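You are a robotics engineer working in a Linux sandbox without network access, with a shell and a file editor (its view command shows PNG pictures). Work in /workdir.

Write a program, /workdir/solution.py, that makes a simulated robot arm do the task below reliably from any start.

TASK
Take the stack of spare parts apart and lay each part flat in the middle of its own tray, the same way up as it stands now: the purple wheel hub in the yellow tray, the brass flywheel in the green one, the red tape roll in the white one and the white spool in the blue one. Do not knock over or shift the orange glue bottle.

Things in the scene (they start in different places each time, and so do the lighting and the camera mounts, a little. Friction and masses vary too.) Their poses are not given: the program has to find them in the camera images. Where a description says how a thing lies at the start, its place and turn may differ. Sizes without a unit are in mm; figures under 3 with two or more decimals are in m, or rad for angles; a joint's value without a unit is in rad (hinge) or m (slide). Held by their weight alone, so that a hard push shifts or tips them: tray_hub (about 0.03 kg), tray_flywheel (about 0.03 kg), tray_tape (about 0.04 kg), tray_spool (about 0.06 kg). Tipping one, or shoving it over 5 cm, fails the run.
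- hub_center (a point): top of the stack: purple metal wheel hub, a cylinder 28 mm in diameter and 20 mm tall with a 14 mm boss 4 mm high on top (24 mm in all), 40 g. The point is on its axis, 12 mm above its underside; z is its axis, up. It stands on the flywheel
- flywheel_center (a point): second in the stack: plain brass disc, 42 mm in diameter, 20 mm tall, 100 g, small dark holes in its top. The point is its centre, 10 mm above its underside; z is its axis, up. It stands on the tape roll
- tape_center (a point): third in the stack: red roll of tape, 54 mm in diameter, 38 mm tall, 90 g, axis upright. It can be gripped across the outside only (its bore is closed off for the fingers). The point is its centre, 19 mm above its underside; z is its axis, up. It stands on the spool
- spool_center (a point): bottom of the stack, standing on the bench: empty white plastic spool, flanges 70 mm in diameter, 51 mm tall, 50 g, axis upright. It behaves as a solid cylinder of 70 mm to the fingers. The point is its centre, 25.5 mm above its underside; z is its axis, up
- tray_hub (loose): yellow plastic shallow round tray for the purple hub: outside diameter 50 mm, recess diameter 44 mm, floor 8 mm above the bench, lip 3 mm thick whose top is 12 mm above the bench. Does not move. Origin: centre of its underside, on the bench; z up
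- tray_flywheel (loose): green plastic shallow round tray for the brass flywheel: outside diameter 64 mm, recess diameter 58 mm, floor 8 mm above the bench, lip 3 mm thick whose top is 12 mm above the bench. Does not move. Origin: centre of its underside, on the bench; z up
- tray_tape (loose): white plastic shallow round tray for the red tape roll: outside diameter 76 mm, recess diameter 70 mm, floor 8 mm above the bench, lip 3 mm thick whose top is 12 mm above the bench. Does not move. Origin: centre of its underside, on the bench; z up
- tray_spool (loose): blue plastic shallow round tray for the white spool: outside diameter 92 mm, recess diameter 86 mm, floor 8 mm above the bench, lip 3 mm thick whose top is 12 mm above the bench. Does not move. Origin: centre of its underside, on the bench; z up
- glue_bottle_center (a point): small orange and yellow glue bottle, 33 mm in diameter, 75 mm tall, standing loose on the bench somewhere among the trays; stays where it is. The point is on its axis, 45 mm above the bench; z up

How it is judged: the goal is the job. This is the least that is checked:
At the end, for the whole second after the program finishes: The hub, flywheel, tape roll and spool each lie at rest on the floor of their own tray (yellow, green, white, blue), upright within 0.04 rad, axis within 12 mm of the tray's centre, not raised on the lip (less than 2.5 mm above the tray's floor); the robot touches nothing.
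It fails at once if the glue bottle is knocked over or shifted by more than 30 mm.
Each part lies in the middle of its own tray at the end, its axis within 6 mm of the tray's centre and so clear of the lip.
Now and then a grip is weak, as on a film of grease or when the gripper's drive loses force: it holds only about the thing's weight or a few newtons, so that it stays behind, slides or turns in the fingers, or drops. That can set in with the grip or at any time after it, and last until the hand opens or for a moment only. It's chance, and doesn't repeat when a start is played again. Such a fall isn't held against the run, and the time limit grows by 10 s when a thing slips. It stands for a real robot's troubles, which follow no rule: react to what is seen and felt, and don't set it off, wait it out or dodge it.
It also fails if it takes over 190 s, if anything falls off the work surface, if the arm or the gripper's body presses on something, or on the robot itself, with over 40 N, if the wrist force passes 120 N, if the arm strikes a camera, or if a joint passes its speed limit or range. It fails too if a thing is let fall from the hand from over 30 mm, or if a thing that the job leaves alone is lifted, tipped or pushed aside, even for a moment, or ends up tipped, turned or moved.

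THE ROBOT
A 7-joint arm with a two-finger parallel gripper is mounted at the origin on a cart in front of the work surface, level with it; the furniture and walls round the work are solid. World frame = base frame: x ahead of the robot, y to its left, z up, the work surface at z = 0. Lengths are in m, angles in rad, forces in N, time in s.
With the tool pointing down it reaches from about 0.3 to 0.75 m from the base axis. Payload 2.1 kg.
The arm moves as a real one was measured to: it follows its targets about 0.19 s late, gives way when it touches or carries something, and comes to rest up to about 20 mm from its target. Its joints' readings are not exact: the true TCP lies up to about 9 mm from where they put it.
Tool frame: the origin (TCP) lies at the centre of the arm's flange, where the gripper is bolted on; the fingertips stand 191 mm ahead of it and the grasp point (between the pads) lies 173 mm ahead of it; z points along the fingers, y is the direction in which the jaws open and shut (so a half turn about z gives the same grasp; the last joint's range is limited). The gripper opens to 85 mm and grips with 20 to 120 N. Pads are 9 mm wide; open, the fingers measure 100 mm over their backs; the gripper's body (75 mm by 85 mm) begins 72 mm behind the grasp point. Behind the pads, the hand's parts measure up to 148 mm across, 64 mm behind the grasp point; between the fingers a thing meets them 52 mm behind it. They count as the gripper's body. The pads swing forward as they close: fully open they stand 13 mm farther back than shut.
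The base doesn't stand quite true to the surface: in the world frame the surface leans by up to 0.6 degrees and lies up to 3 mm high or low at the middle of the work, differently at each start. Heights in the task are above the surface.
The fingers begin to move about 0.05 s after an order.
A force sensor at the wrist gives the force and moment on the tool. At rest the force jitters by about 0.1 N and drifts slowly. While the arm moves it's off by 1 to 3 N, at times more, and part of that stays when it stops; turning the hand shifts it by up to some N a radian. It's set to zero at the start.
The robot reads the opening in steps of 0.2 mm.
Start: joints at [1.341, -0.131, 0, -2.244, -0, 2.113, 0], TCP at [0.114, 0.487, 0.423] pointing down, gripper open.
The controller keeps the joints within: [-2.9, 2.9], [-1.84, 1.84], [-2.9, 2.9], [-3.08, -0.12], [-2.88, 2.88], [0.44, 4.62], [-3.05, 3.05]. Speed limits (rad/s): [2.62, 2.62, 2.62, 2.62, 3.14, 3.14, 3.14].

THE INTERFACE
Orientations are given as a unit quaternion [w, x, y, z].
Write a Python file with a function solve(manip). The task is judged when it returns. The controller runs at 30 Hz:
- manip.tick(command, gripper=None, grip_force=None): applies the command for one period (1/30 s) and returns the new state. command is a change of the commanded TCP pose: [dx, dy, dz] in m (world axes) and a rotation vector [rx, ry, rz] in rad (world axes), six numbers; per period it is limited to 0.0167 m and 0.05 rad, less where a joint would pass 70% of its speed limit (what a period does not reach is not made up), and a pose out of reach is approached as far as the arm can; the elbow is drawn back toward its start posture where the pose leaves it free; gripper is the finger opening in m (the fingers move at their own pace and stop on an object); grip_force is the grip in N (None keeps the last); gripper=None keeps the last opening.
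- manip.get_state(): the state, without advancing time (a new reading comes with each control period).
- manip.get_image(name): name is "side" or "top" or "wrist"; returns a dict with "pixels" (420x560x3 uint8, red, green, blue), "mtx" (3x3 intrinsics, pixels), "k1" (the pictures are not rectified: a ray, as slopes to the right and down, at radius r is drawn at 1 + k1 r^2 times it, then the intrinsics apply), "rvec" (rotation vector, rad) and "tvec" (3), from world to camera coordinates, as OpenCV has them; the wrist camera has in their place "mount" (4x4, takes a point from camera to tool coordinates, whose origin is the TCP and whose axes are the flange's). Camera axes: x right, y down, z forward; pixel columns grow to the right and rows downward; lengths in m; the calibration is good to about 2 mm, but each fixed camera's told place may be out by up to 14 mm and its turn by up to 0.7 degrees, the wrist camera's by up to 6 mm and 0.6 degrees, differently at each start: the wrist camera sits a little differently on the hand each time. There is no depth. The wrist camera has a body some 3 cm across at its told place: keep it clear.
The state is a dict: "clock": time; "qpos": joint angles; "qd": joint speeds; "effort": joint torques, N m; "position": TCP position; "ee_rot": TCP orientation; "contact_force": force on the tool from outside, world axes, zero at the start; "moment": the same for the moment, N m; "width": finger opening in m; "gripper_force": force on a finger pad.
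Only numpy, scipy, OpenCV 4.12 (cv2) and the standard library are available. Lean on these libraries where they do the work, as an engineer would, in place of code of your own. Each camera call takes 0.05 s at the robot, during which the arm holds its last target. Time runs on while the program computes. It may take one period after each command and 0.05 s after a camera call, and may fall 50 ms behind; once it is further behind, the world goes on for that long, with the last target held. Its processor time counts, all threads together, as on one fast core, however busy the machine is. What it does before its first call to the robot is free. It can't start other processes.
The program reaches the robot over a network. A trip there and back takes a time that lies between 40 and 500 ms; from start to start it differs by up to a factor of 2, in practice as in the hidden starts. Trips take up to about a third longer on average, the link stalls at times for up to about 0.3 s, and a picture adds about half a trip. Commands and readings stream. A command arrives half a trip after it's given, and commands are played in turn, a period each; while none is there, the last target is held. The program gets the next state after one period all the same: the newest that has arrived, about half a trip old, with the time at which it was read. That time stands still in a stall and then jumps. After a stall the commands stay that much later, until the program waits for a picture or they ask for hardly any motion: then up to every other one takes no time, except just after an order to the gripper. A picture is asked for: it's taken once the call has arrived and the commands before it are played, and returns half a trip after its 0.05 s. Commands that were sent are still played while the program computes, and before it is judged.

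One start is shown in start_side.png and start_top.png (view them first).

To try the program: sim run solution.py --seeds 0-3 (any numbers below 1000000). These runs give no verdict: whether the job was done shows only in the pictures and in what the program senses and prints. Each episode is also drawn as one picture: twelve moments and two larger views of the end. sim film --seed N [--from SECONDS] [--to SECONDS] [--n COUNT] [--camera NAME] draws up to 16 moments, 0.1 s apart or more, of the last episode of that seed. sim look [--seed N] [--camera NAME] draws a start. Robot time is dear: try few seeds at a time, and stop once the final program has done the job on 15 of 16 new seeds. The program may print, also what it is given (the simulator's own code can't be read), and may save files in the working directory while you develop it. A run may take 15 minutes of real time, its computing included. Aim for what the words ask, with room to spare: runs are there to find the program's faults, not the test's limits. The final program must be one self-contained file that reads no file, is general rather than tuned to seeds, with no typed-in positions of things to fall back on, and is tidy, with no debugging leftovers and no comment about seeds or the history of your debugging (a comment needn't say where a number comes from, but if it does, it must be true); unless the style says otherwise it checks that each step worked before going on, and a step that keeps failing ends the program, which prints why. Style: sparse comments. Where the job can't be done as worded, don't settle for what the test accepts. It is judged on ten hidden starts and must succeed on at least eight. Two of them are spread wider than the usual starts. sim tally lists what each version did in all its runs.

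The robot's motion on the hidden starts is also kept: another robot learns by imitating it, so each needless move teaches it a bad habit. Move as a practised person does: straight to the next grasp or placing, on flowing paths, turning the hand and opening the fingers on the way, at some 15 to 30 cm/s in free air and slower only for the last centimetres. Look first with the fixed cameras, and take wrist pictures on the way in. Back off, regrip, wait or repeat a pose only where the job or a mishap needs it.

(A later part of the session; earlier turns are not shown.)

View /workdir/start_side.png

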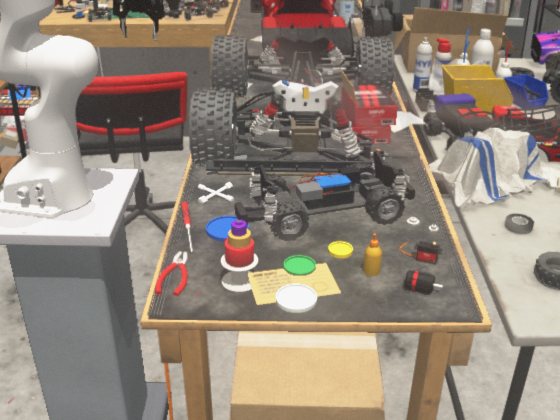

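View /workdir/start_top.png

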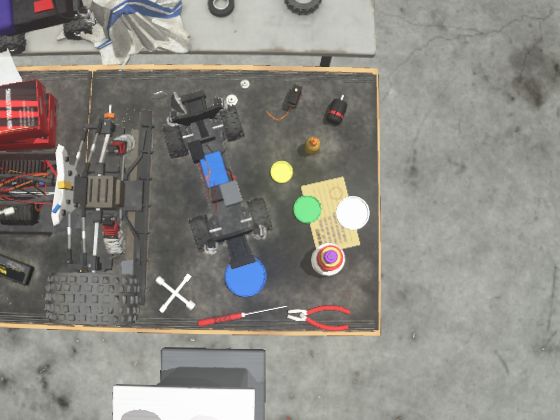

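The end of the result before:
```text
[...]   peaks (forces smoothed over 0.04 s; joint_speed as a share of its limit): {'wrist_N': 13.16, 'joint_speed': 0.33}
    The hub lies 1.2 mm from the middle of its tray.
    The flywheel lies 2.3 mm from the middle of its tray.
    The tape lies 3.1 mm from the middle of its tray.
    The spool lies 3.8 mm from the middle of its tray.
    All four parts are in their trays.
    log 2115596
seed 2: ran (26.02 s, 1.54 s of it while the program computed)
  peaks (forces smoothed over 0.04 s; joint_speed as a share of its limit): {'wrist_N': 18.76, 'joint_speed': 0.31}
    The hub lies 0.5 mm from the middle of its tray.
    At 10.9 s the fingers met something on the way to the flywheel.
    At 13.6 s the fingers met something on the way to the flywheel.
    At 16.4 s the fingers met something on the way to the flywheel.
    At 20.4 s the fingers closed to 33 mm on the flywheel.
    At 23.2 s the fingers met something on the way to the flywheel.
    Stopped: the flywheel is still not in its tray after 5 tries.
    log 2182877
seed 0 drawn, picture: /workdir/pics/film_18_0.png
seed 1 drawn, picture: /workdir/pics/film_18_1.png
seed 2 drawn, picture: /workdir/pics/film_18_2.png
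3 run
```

```bash
cd /workdir; python3 dev/show.py 2182877 0 17
```

View /workdir/m.png

View /workdir/m2.png

```text
wait 0.21669999999999945
hub
   3 meas [ 605.5 -358.2  104.2] sd [2.1 3.  6. ] est [ 603.7 -355.2  107.5] 0.76 blur [ 1.8 -4.4 -0.3]
   4 meas [ 602.  -352.5  103.5] sd [1.4 0.7 4.6] est [ 601.3 -351.3  108.2] 0.98 blur [-0.1 -1.4 -3.4]
   6 meas [ 582.8 -251.     5.6] sd [1.  0.6 2.1] est [ 581.7 -250.6    7.3] 1.0 blur [-0.  0. -0.]
flywheel
   3 meas [ 604.1 -355.7   88.2] sd [1.9 3.  6.7] est [ 603.7 -354.6   87.5] 0.5 blur [ 1.8 -4.4 -0.3]
   4 meas [ 600.8 -351.4   88.4] sd [1.1 0.6 3.9] est [ 601.5 -350.9   88.3] 0.7 blur [-0.1 -1.4 -3.4]
   7 meas [ 601.5 -352.1   89.5] sd [1.  0.8 3.3] est [ 602.  -351.7   88.9] 0.51 blur [ 0.1 -2.4  1. ]
   9 meas [ 601.4 -352.4   90.3] sd [1.  0.6 3.9] est [ 601.5 -352.5   89.9] 0.5 blur [-0.2 -0.1 -0.9]
   11 meas [ 601.6 -352.5   90.8] sd [1.1 0.7 4.2] est [ 601.6 -352.6   90.1] 0.51 blur [-0.1 -0.  -0.7]
   13 meas [ 602.1 -353.    90.7] sd [1.1 0.6 4.1] est [ 602.1 -353.    90.7] 0.51 blur [-0.1 -0.  -0.7]
   15 meas [ 602.9 -353.2   91.9] sd [1.2 0.7 4.5] est [ 602.9 -353.3   91.1] 0.47 blur [-0.1  0.  -0.7]
tape
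   3 meas [ 602.7 -356.4   52.8] sd [1.5 2.2 5.4] est [ 603.1 -356.2   49.6] 0.59 blur [ 1.8 -4.4 -0.3]
   4 meas [ 599.4 -352.8   51.6] sd [0.9 0.5 3.7] est [ 600.5 -352.3   50.3] 0.67 blur [-0.1 -1.4 -3.4]
   7 meas [ 600.4 -353.6   52.2] sd [0.8 0.6 2.9] est [ 601.1 -353.2   51.1] 0.6 blur [ 0.1 -2.4  1. ]
   8 meas [ 599.7 -353.6   54.4] sd [0.8 0.5 3. ] est [ 600.6 -353.7   51.5] 0.7 blur [-0.1  0.  -0.5]
   9 meas [ 599.7 -353.5   53.7] sd [0.8 0.5 3.1] est [ 600.2 -353.7   51.8] 0.63 blur [-0.2 -0.1 -0.9]
   10 meas [ 599.5 -353.5   54.4] sd [0.8 0.5 3. ] est [ 599.9 -353.8   52.1] 0.7 blur [-0.2  0.  -0.5]
   11 meas [ 599.8 -353.5   54. ] sd [0.8 0.5 3.2] est [ 600.  -353.7   52.3] 0.62 blur [-0.1 -0.  -0.7]
   12 meas [ 600.3 -354.    55. ] sd [0.8 0.5 3.1] est [ 600.6 -354.2   52.6] 0.7 blur [-0.2  0.1 -0.6]
   13 meas [ 600.  -353.7   53.9] sd [0.8 0.5 3.1] est [ 600.4 -354.    52.8] 0.63 blur [-0.1 -0.  -0.7]
   14 meas [ 599.7 -353.5   54.2] sd [0.8 0.5 3. ] est [ 600.  -353.8   52.8] 0.66 blur [-0.4  0.2 -1.5]
   15 meas [ 600.4 -353.8   54.5] sd [0.8 0.5 3.1] est [ 600.4 -353.9   53.1] 0.63 blur [-0.1  0.  -0.7]
   16 meas [ 600.4 -354.1   54.5] sd [0.8 0.5 3. ] est [ 600.6 -354.2   53.2] 0.67 blur [-0.1  0.1 -0.5]
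spool
hub tray
   3 meas [ 581.9 -255.4   -5.1] sd [1.4 0.9 6.6] est [ 581.1 -253.4   -1.6] 0.92 blur [ 1.8 -4.4 -0.3]
   4 meas [ 578.  -250.9   -4.8] sd [0.8 0.9 5.2] est [ 578.5 -250.2   -1.1] 0.96 blur [-0.1 -1.4 -3.4]
   5 meas [ 582.5 -251.7   -3.1] sd [0.9 0.4 3.1] est [ 580.9 -250.4   -1.6] 0.69 blur [-0.2  3.1 -2.5]
   6 meas [ 581.8 -250.7    1.2] sd [0.7 0.4 1.6] est [ 582.  -251.    -0.5] 0.7 blur [-0.  0. -0.]
flywheel tray
   3 meas [ 416.9 -257.6   -2.3] sd [1.  0.7 5. ] est [ 417.1 -255.3   -1.4] 0.98 blur [ 1.8 -4.4 -0.3]
tape tray
   3 meas [ 458.6 -357.4   -3.2] sd [0.5 1.7 4.6] est [ 458.4 -354.5   -1.4] 0.86 blur [ 1.8 -4.4 -0.3]
   4 meas [ 455.8 -352.6   -1.5] sd [0.7 0.4 3.4] est [ 456.2 -351.3   -0.8] 0.87 blur [-0.1 -1.4 -3.4]
   8 meas [ 455.5 -354.5   -2.2] sd [0.7 0.5 3.2] est [ 456.1 -353.6   -0.4] 0.7 blur [-0.1  0.  -0.5]
   10 meas [ 455.2 -354.2   -2.2] sd [0.7 0.5 3.2] est [ 455.4 -353.8   -0.3] 0.69 blur [-0.2  0.  -0.5]
   12 meas [ 455.7 -354.7   -2.3] sd [0.7 0.6 3.2] est [ 455.7 -354.2   -0.2] 0.66 blur [-0.2  0.1 -0.6]
   14 meas [ 454.7 -354.    -3.1] sd [0.7 0.5 3.1] est [ 455.  -353.8   -0.4] 0.67 blur [-0.4  0.2 -1.5]
   16 meas [ 455.2 -354.5   -2.8] sd [0.7 0.6 3.2] est [ 455.3 -354.1   -0.5] 0.66 blur [-0.1  0.1 -0.5]
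spool tray
bottle
   3 meas [ 388.6 -403.4   -0.6] sd [1.6 3.  5.8] est [ 388.1 -401.3   -1.3] 0.91 blur [ 1.8 -4.4 -0.3]
   4 meas [ 384.8 -400.2   -2.1] sd [ 3.3  2.5 10.2] est [ 385.6 -398.4   -0.7] 0.33 blur [-0.1 -1.4 -3.4]
```

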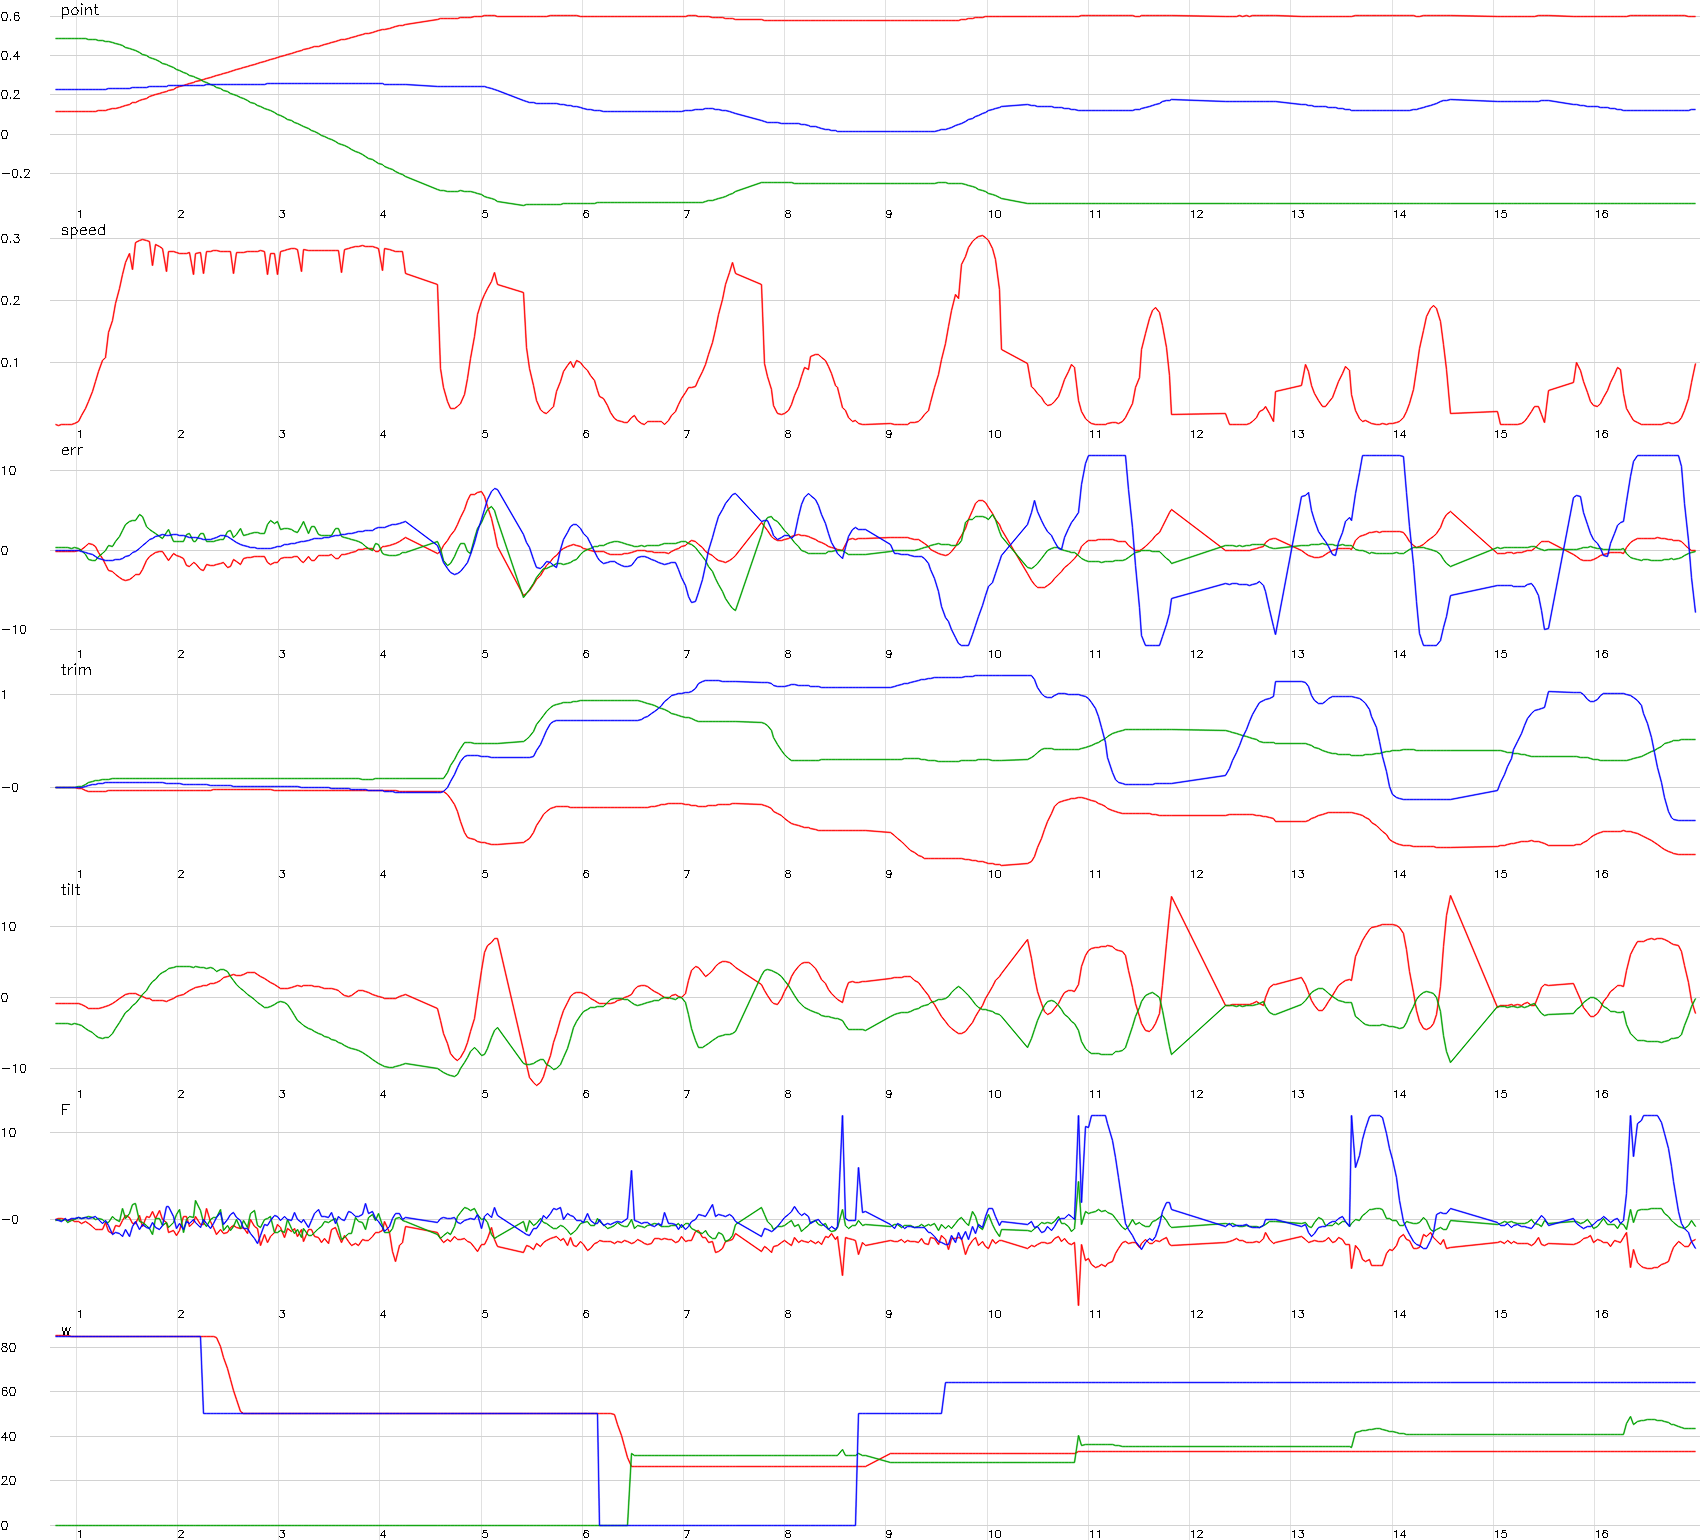

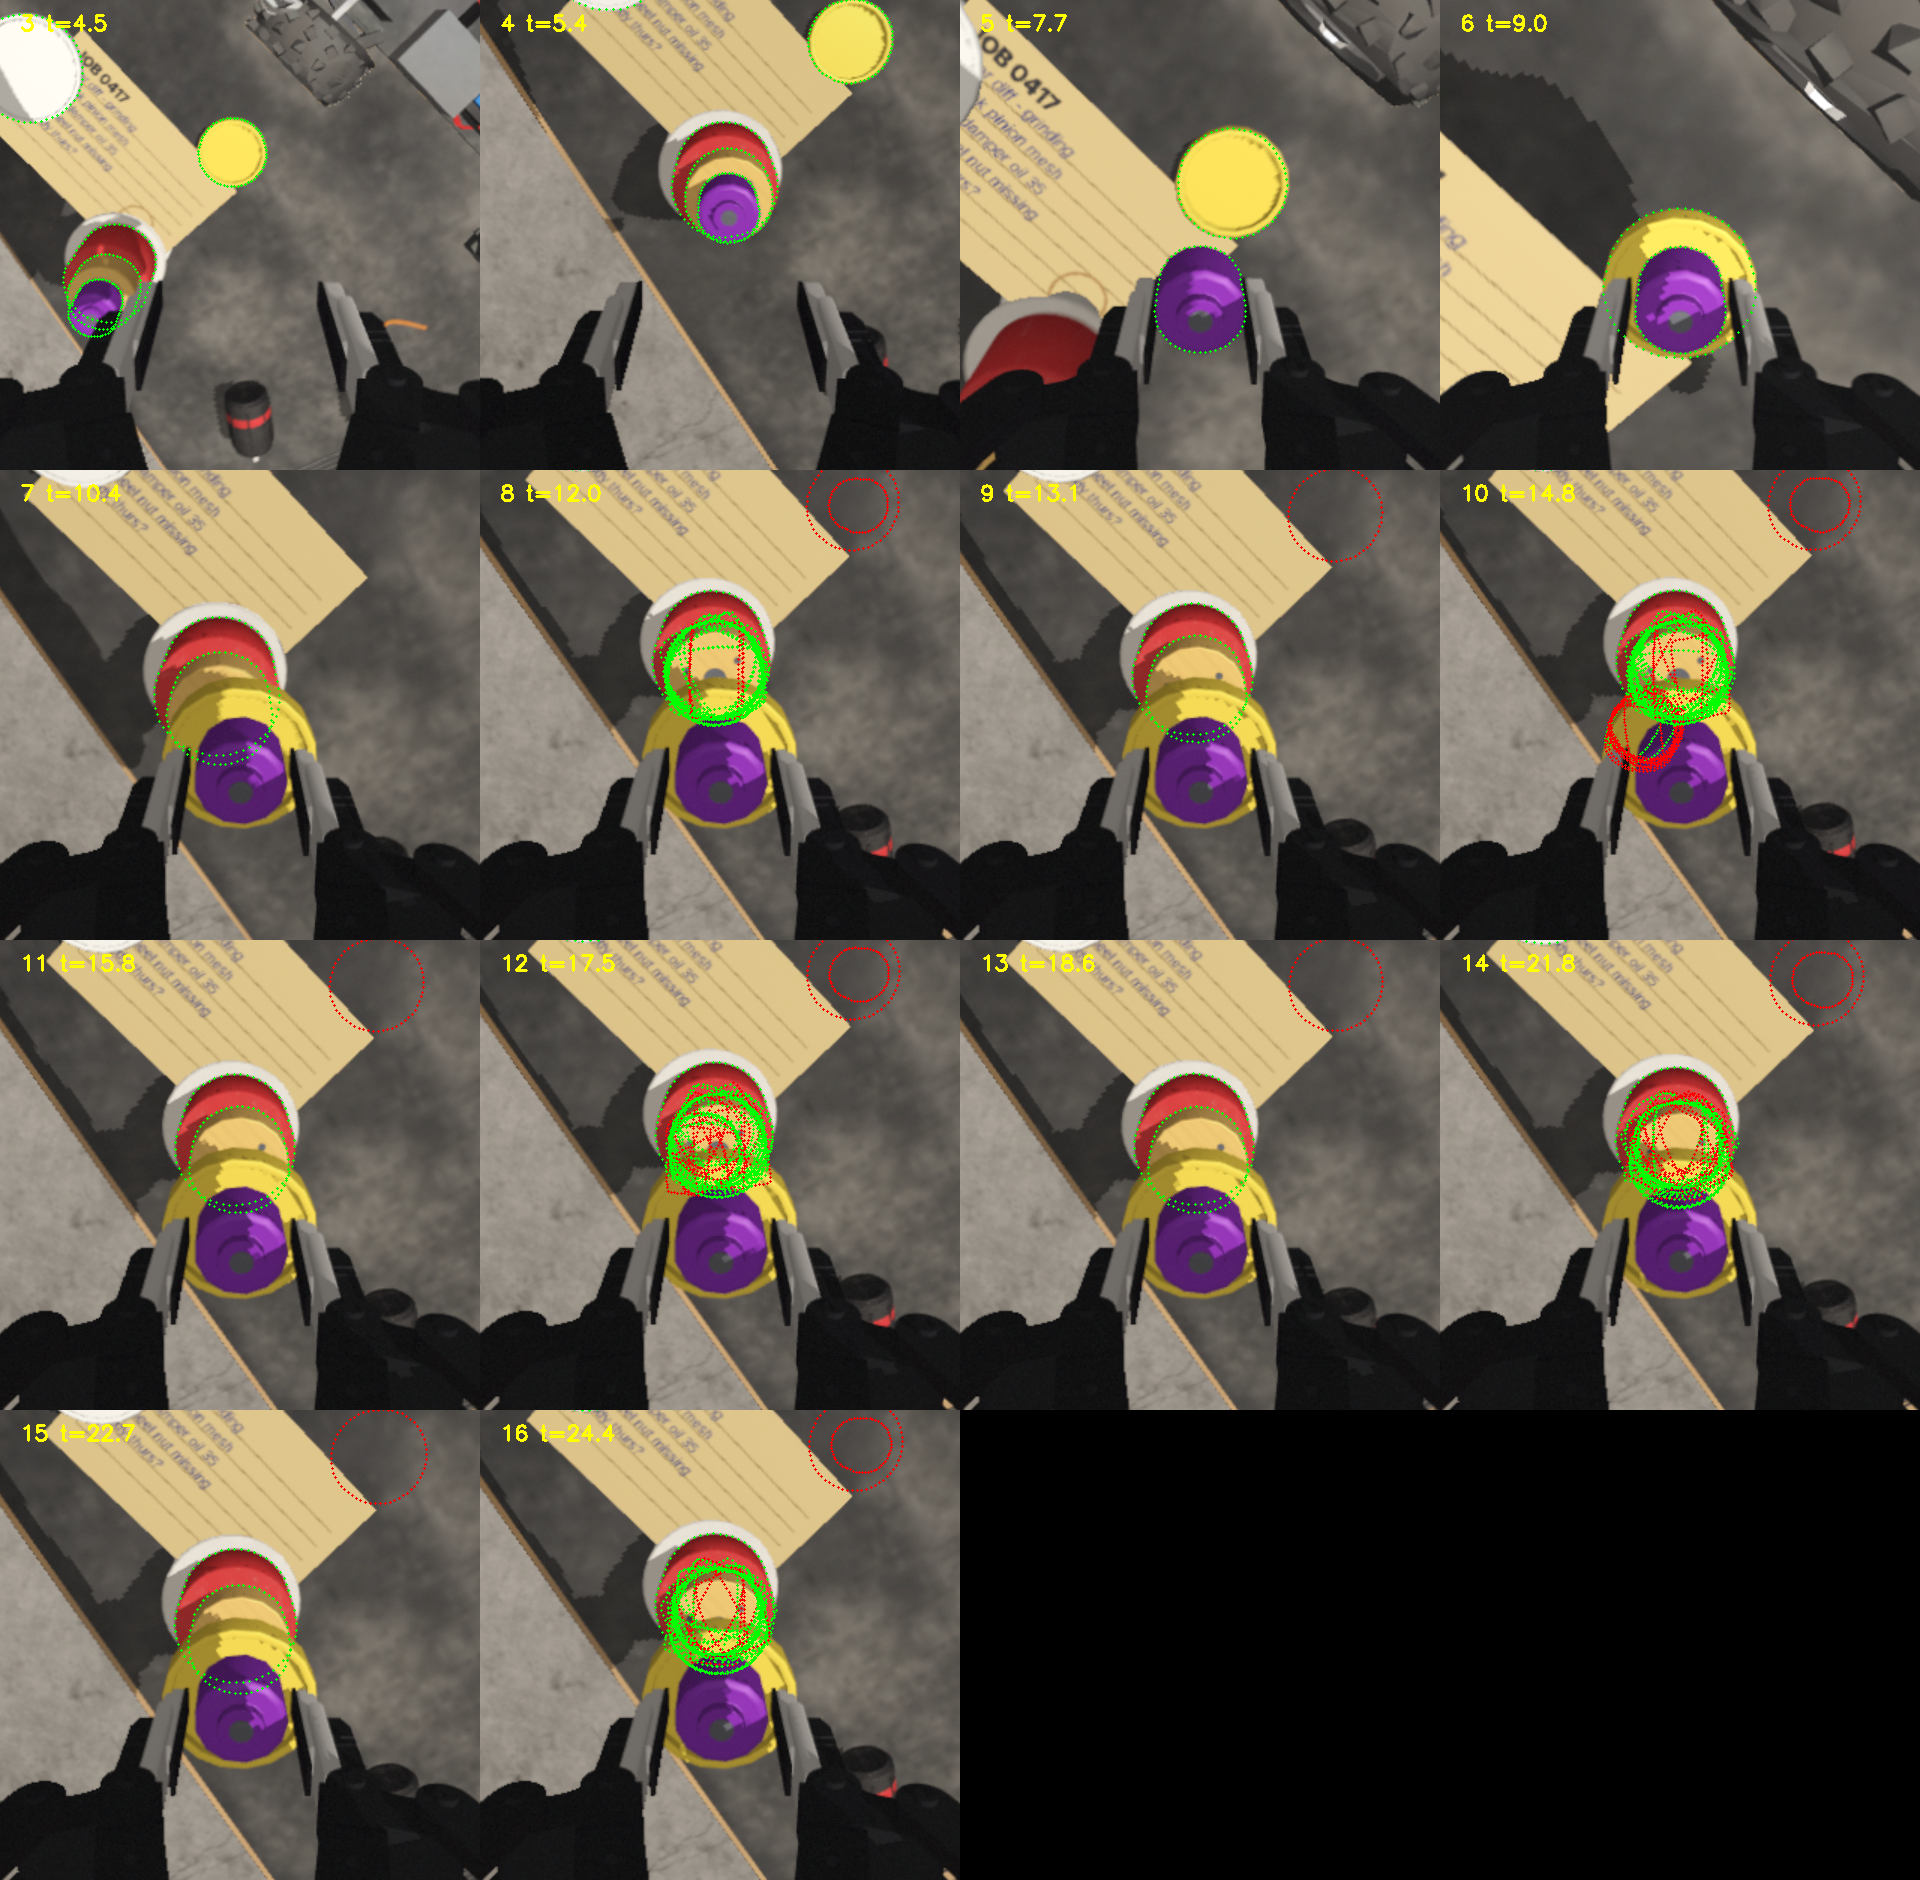

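```bash
cd /workdir; python3 dev/show.py 2149063 4 33 | head -60; python3 -c "
import cv2;I=cv2.imread('m2.png');cv2.imwrite('m2.png',I[:470*5])"
```

View /workdir/m.png

View /workdir/m2.png

```text
wait 0.3083999999999989
hub
   3 meas [ 434.1 -228.3  107.7] sd [1.5 3.2 5.6] est [ 431.7 -223.6  112.9] 0.93 blur [ 0.5 -4.1 -0.3]
   4 meas [ 430.4 -222.2  108.8] sd [1.3 1.  4.5] est [ 429.9 -221.1  112.9] 0.92 blur [-0.1 -1.7 -2.9]
   6 meas [ 414.  -219.   106.9] sd [1.1 0.9 4.3] est [ 412.8 -218.   110.8] 0.99 blur [-1.2  0.1 -1.4]
   8 meas [ 412.  -345.2    8.1] sd [0.9 0.7 2.1] est [ 411.2 -344.6   10.5] 0.94 blur [0. 0. 0.]
   19 meas [ 414.6 -352.4    6.1] sd [1.2 3.1 5.8] est [ 411.8 -351.4   11.4] 0.99 blur [-0.1  0.1 -0.6]
   21 meas [ 415.  -351.4    6.6] sd [1.3 2.8 5.8] est [ 412.9 -350.2   11.2] 0.99 blur [-0.1  0.1 -0.6]
   24 meas [ 416.1 -351.7    6.9] sd [1.4 2.9 5.7] est [ 413.9 -350.    11.1] 1.0 blur [-0.3  0.2 -1.2]
   27 meas [ 419.  -354.1    6.9] sd [1.5 4.2 5.1] est [ 415.2 -350.4   10.9] 0.99 blur [-0.2  0.3 -1.1]
   29 meas [ 416.3 -352.3    7.7] sd [1.3 2.8 5.8] est [ 414.9 -350.6   10.9] 0.99 blur [-0.3  0.1  0.2]
   32 meas [ 416.4 -352.2    6.7] sd [1.4 2.9 5.8] est [ 415.1 -350.5   10.7] 1.0 blur [-0.4  0.2 -1.4]
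   35 meas [ 419.  -354.6    7.4] sd [1.4 4.2 5.1] est [ 416.1 -351.    10.6] 0.99 blur [-0.2  0.5 -1.5]
   37 meas [ 412.1 -350.1    4.6] sd [1.2 2.8 5.8] est [ 413.  -349.4    9.8] 0.99 blur [-0.5  0.2 -0.7]
   39 meas [ 415.2 -351.8    6.3] sd [1.2 2.8 5.8] est [ 414.  -350.1    9.7] 0.98 blur [-0.1  0.1 -0.7]
   42 meas [ 415.7 -351.9    5.7] sd [1.3 2.8 5.8] est [ 414.4 -350.2    9.5] 1.0 blur [-0.2  0.1 -0.9]
   45 meas [ 415.1 -351.6    5.7] sd [1.3 2.9 5.8] est [ 414.4 -350.1    9.3] 0.98 blur [-0.1  0.  -0.9]
flywheel
   3 meas [ 432.5 -224.3   94.2] sd [1.3 2.8 5.4] est [ 431.8 -223.1   92.9] 0.64 blur [ 0.5 -4.1 -0.3]
   4 meas [ 429.3 -220.9   92.5] sd [1.  0.7 3.9] est [ 429.8 -220.6   93. ] 0.73 blur [-0.1 -1.7 -2.9]
   5 meas [ 429.3 -223.7   92.7] sd [1.1 0.8 3.9] est [ 429.2 -222.9   93. ] 0.7 blur [-0.1  0.2 -1.2]
   6 meas [ 430.5 -224.2   90.6] sd [1.3 0.9 3.8] est [ 429.6 -223.4   92.5] 0.63 blur [-1.2  0.1 -1.4]
   9 meas [ 428.1 -222.4   90.2] sd [0.8 0.5 2.6] est [ 427.8 -221.5   91.8] 0.99 blur [0.5 2.7 0.7]
   11 meas [ 557.8 -402.1   12.4] sd [0.7 0.4 1.4] est [ 557.9 -402.1   12.4] 0.92 blur [-0. -0. -0.]
   12 meas [ 560.4 -395.8    8.2] sd [0.8 0.5 2.4] est [ 559.3 -397.5   12. ] 1.0 blur [ 0.2 -0.1  1.8]
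   14 meas [ 554.1 -396.9   14.8] sd [0.7 0.5 1.4] est [ 554.9 -395.1   13.5] 0.78 blur [-0.  0. -0.]
   15 meas [ 552.8 -401.    10.6] sd [0.8 0.6 2.3] est [ 553.2 -398.9   13.3] 0.8 blur [ 0.3 -0.1  2.6]
   17 meas [ 550.2 -416.2   12.4] sd [0.6 0.5 1.4] est [ 550.2 -416.1   12.8] 0.9 blur [-0.   0.  -0.1]
tape
   3 meas [ 430.3 -223.8   57.3] sd [1.  2.3 4.9] est [ 429.8 -222.9   54.9] 0.59 blur [ 0.5 -4.1 -0.3]
   4 meas [ 426.8 -220.6   56.6] sd [0.8 0.7 3.9] est [ 427.7 -220.5   55.1] 0.63 blur [-0.1 -1.7 -2.9]
   5 meas [ 426.9 -223.5   57. ] sd [0.8 0.7 3.9] est [ 427.2 -223.    55.1] 0.6 blur [-0.1  0.2 -1.2]
   6 meas [ 427.9 -223.9   55.5] sd [0.9 0.7 3.8] est [ 427.7 -223.5   54.7] 0.63 blur [-1.2  0.1 -1.4]
   9 meas [ 425.2 -221.9   55.3] sd [0.7 0.5 2.8] est [ 425.6 -221.5   54.2] 0.64 blur [0.5 2.7 0.7]
   18 meas [ 427.4 -224.    57.6] sd [0.7 0.2 2.3] est [ 429.7 -229.    55.6] 0.6 blur [-10.5  18.1   4.6]
   20 meas [ 428.1 -222.6   58.3] sd [1.  0.3 3.9] est [ 428.2 -223.5   56.5] 0.49 blur [-0.1  0.3 -0.9]
   28 meas [ 429.7 -222.5   54.4] sd [0.9 0.6 3.2] est [ 429.8 -222.9   55. ] 0.5 blur [ 0.1 -3.  -1.1]
   36 meas [ 430.6 -221.2   55.3] sd [0.9 0.5 3. ] est [ 430.9 -222.9   55.4] 0.52 blur [ 0.2 -3.9 -1.3]
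   38 meas [ 432.7 -224.8   56.5] sd [1.1 0.4 4.4] est [ 433.  -225.    55.3] 0.46 blur [-0.1  0.  -1.5]
spool
hub tray
   3 meas [ 415.9 -347.     4.2] sd [1.  4.4 6.2] est [ 414.2 -344.     4.2] 0.97 blur [ 0.5 -4.1 -0.3]
   4 meas [ 412.3 -343.2    3. ] sd [0.8 2.6 5.4] est [ 412.1 -342.2    4.1] 1.0 blur [-0.1 -1.7 -2.9]
   5 meas [ 412.1 -346.     4. ] sd [0.7 2.6 5.3] est [ 412.1 -344.9    3.8] 1.0 blur [-0.1  0.2 -1.2]
   7 meas [ 409.8 -338.6    4.1] sd [0.7 0.8 2.9] est [ 410.1 -342.9    2.6] 0.77 blur [-0.2 -3.  -2.2]
   8 meas [ 409.  -341.3    4.4] sd [0.6 0.4 1.7] est [ 409.7 -341.9    2.7] 0.58 blur [0. 0. 0.]
   19 meas [ 411.8 -346.7    4.6] sd [0.8 2.1 4.3] est [ 410.1 -348.8    3.8] 0.81 blur [-0.1  0.1 -0.6]
   21 meas [ 412.1 -346.2    4.4] sd [0.9 1.9 4.3] est [ 411.2 -347.5    3.8] 0.8 blur [-0.1  0.1 -0.6]
   24 meas [ 413.2 -346.4    4.6] sd [1.  2.  4.3] est [ 412.2 -347.2    3.7] 0.8 blur [-0.3  0.2 -1.2]
   27 meas [ 416.4 -348.3    3.6] sd [1.1 3.2 4.1] est [ 413.6 -347.6    3.7] 0.76 blur [-0.2  0.3 -1.1]
   29 meas [ 413.5 -347.     5.7] sd [0.9 1.9 4.3] est [ 413.1 -347.6    3.9] 0.8 blur [-0.3  0.1  0.2]
   32 meas [ 413.3 -346.6    5.2] sd [1.  2.  4.3] est [ 413.3 -347.5    4. ] 0.8 blur [-0.4  0.2 -1.4]
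   35 meas [ 416.4 -348.7    4.1] sd [1.1 3.2 4.1] est [ 414.4 -347.9    4. ] 0.74 blur [-0.2  0.5 -1.5]
   37 meas [ 409.3 -344.9    2.5] sd [0.8 1.9 4.3] est [ 411.1 -346.3    3.3] 0.82 blur [-0.5  0.2 -0.7]
   39 meas [ 412.4 -346.4    4.6] sd [0.8 1.9 4.2] est [ 412.  -346.9    3.3] 0.83 blur [-0.1  0.1 -0.7]
   42 meas [ 412.8 -346.5    3.9] sd [0.9 2.  4.3] est [ 412.5 -346.9    3.2] 0.81 blur [-0.2  0.1 -0.9]
   45 meas [ 412.2 -346.2    3.8] sd [0.9 2.  4.3] est [ 412.4 -346.8    3.2] 0.8 blur [-0.1  0.  -0.9]
flywheel tray
   4 meas [ 569.2 -406.5   -6.8] sd [3.4 3.5 5.8] est [ 562.6 -400.3    4.1] 0.59 blur [-0.1 -1.7 -2.9]
   5 meas [ 568.2 -409.6   -4.9] sd [3.3 3.5 5.8] est [ 563.1 -403.     3.5] 0.58 blur [-0.1  0.2 -1.2]
Exception ignored on flushing sys.stdout:
BrokenPipeError: [Errno 32] Broken pipe
```

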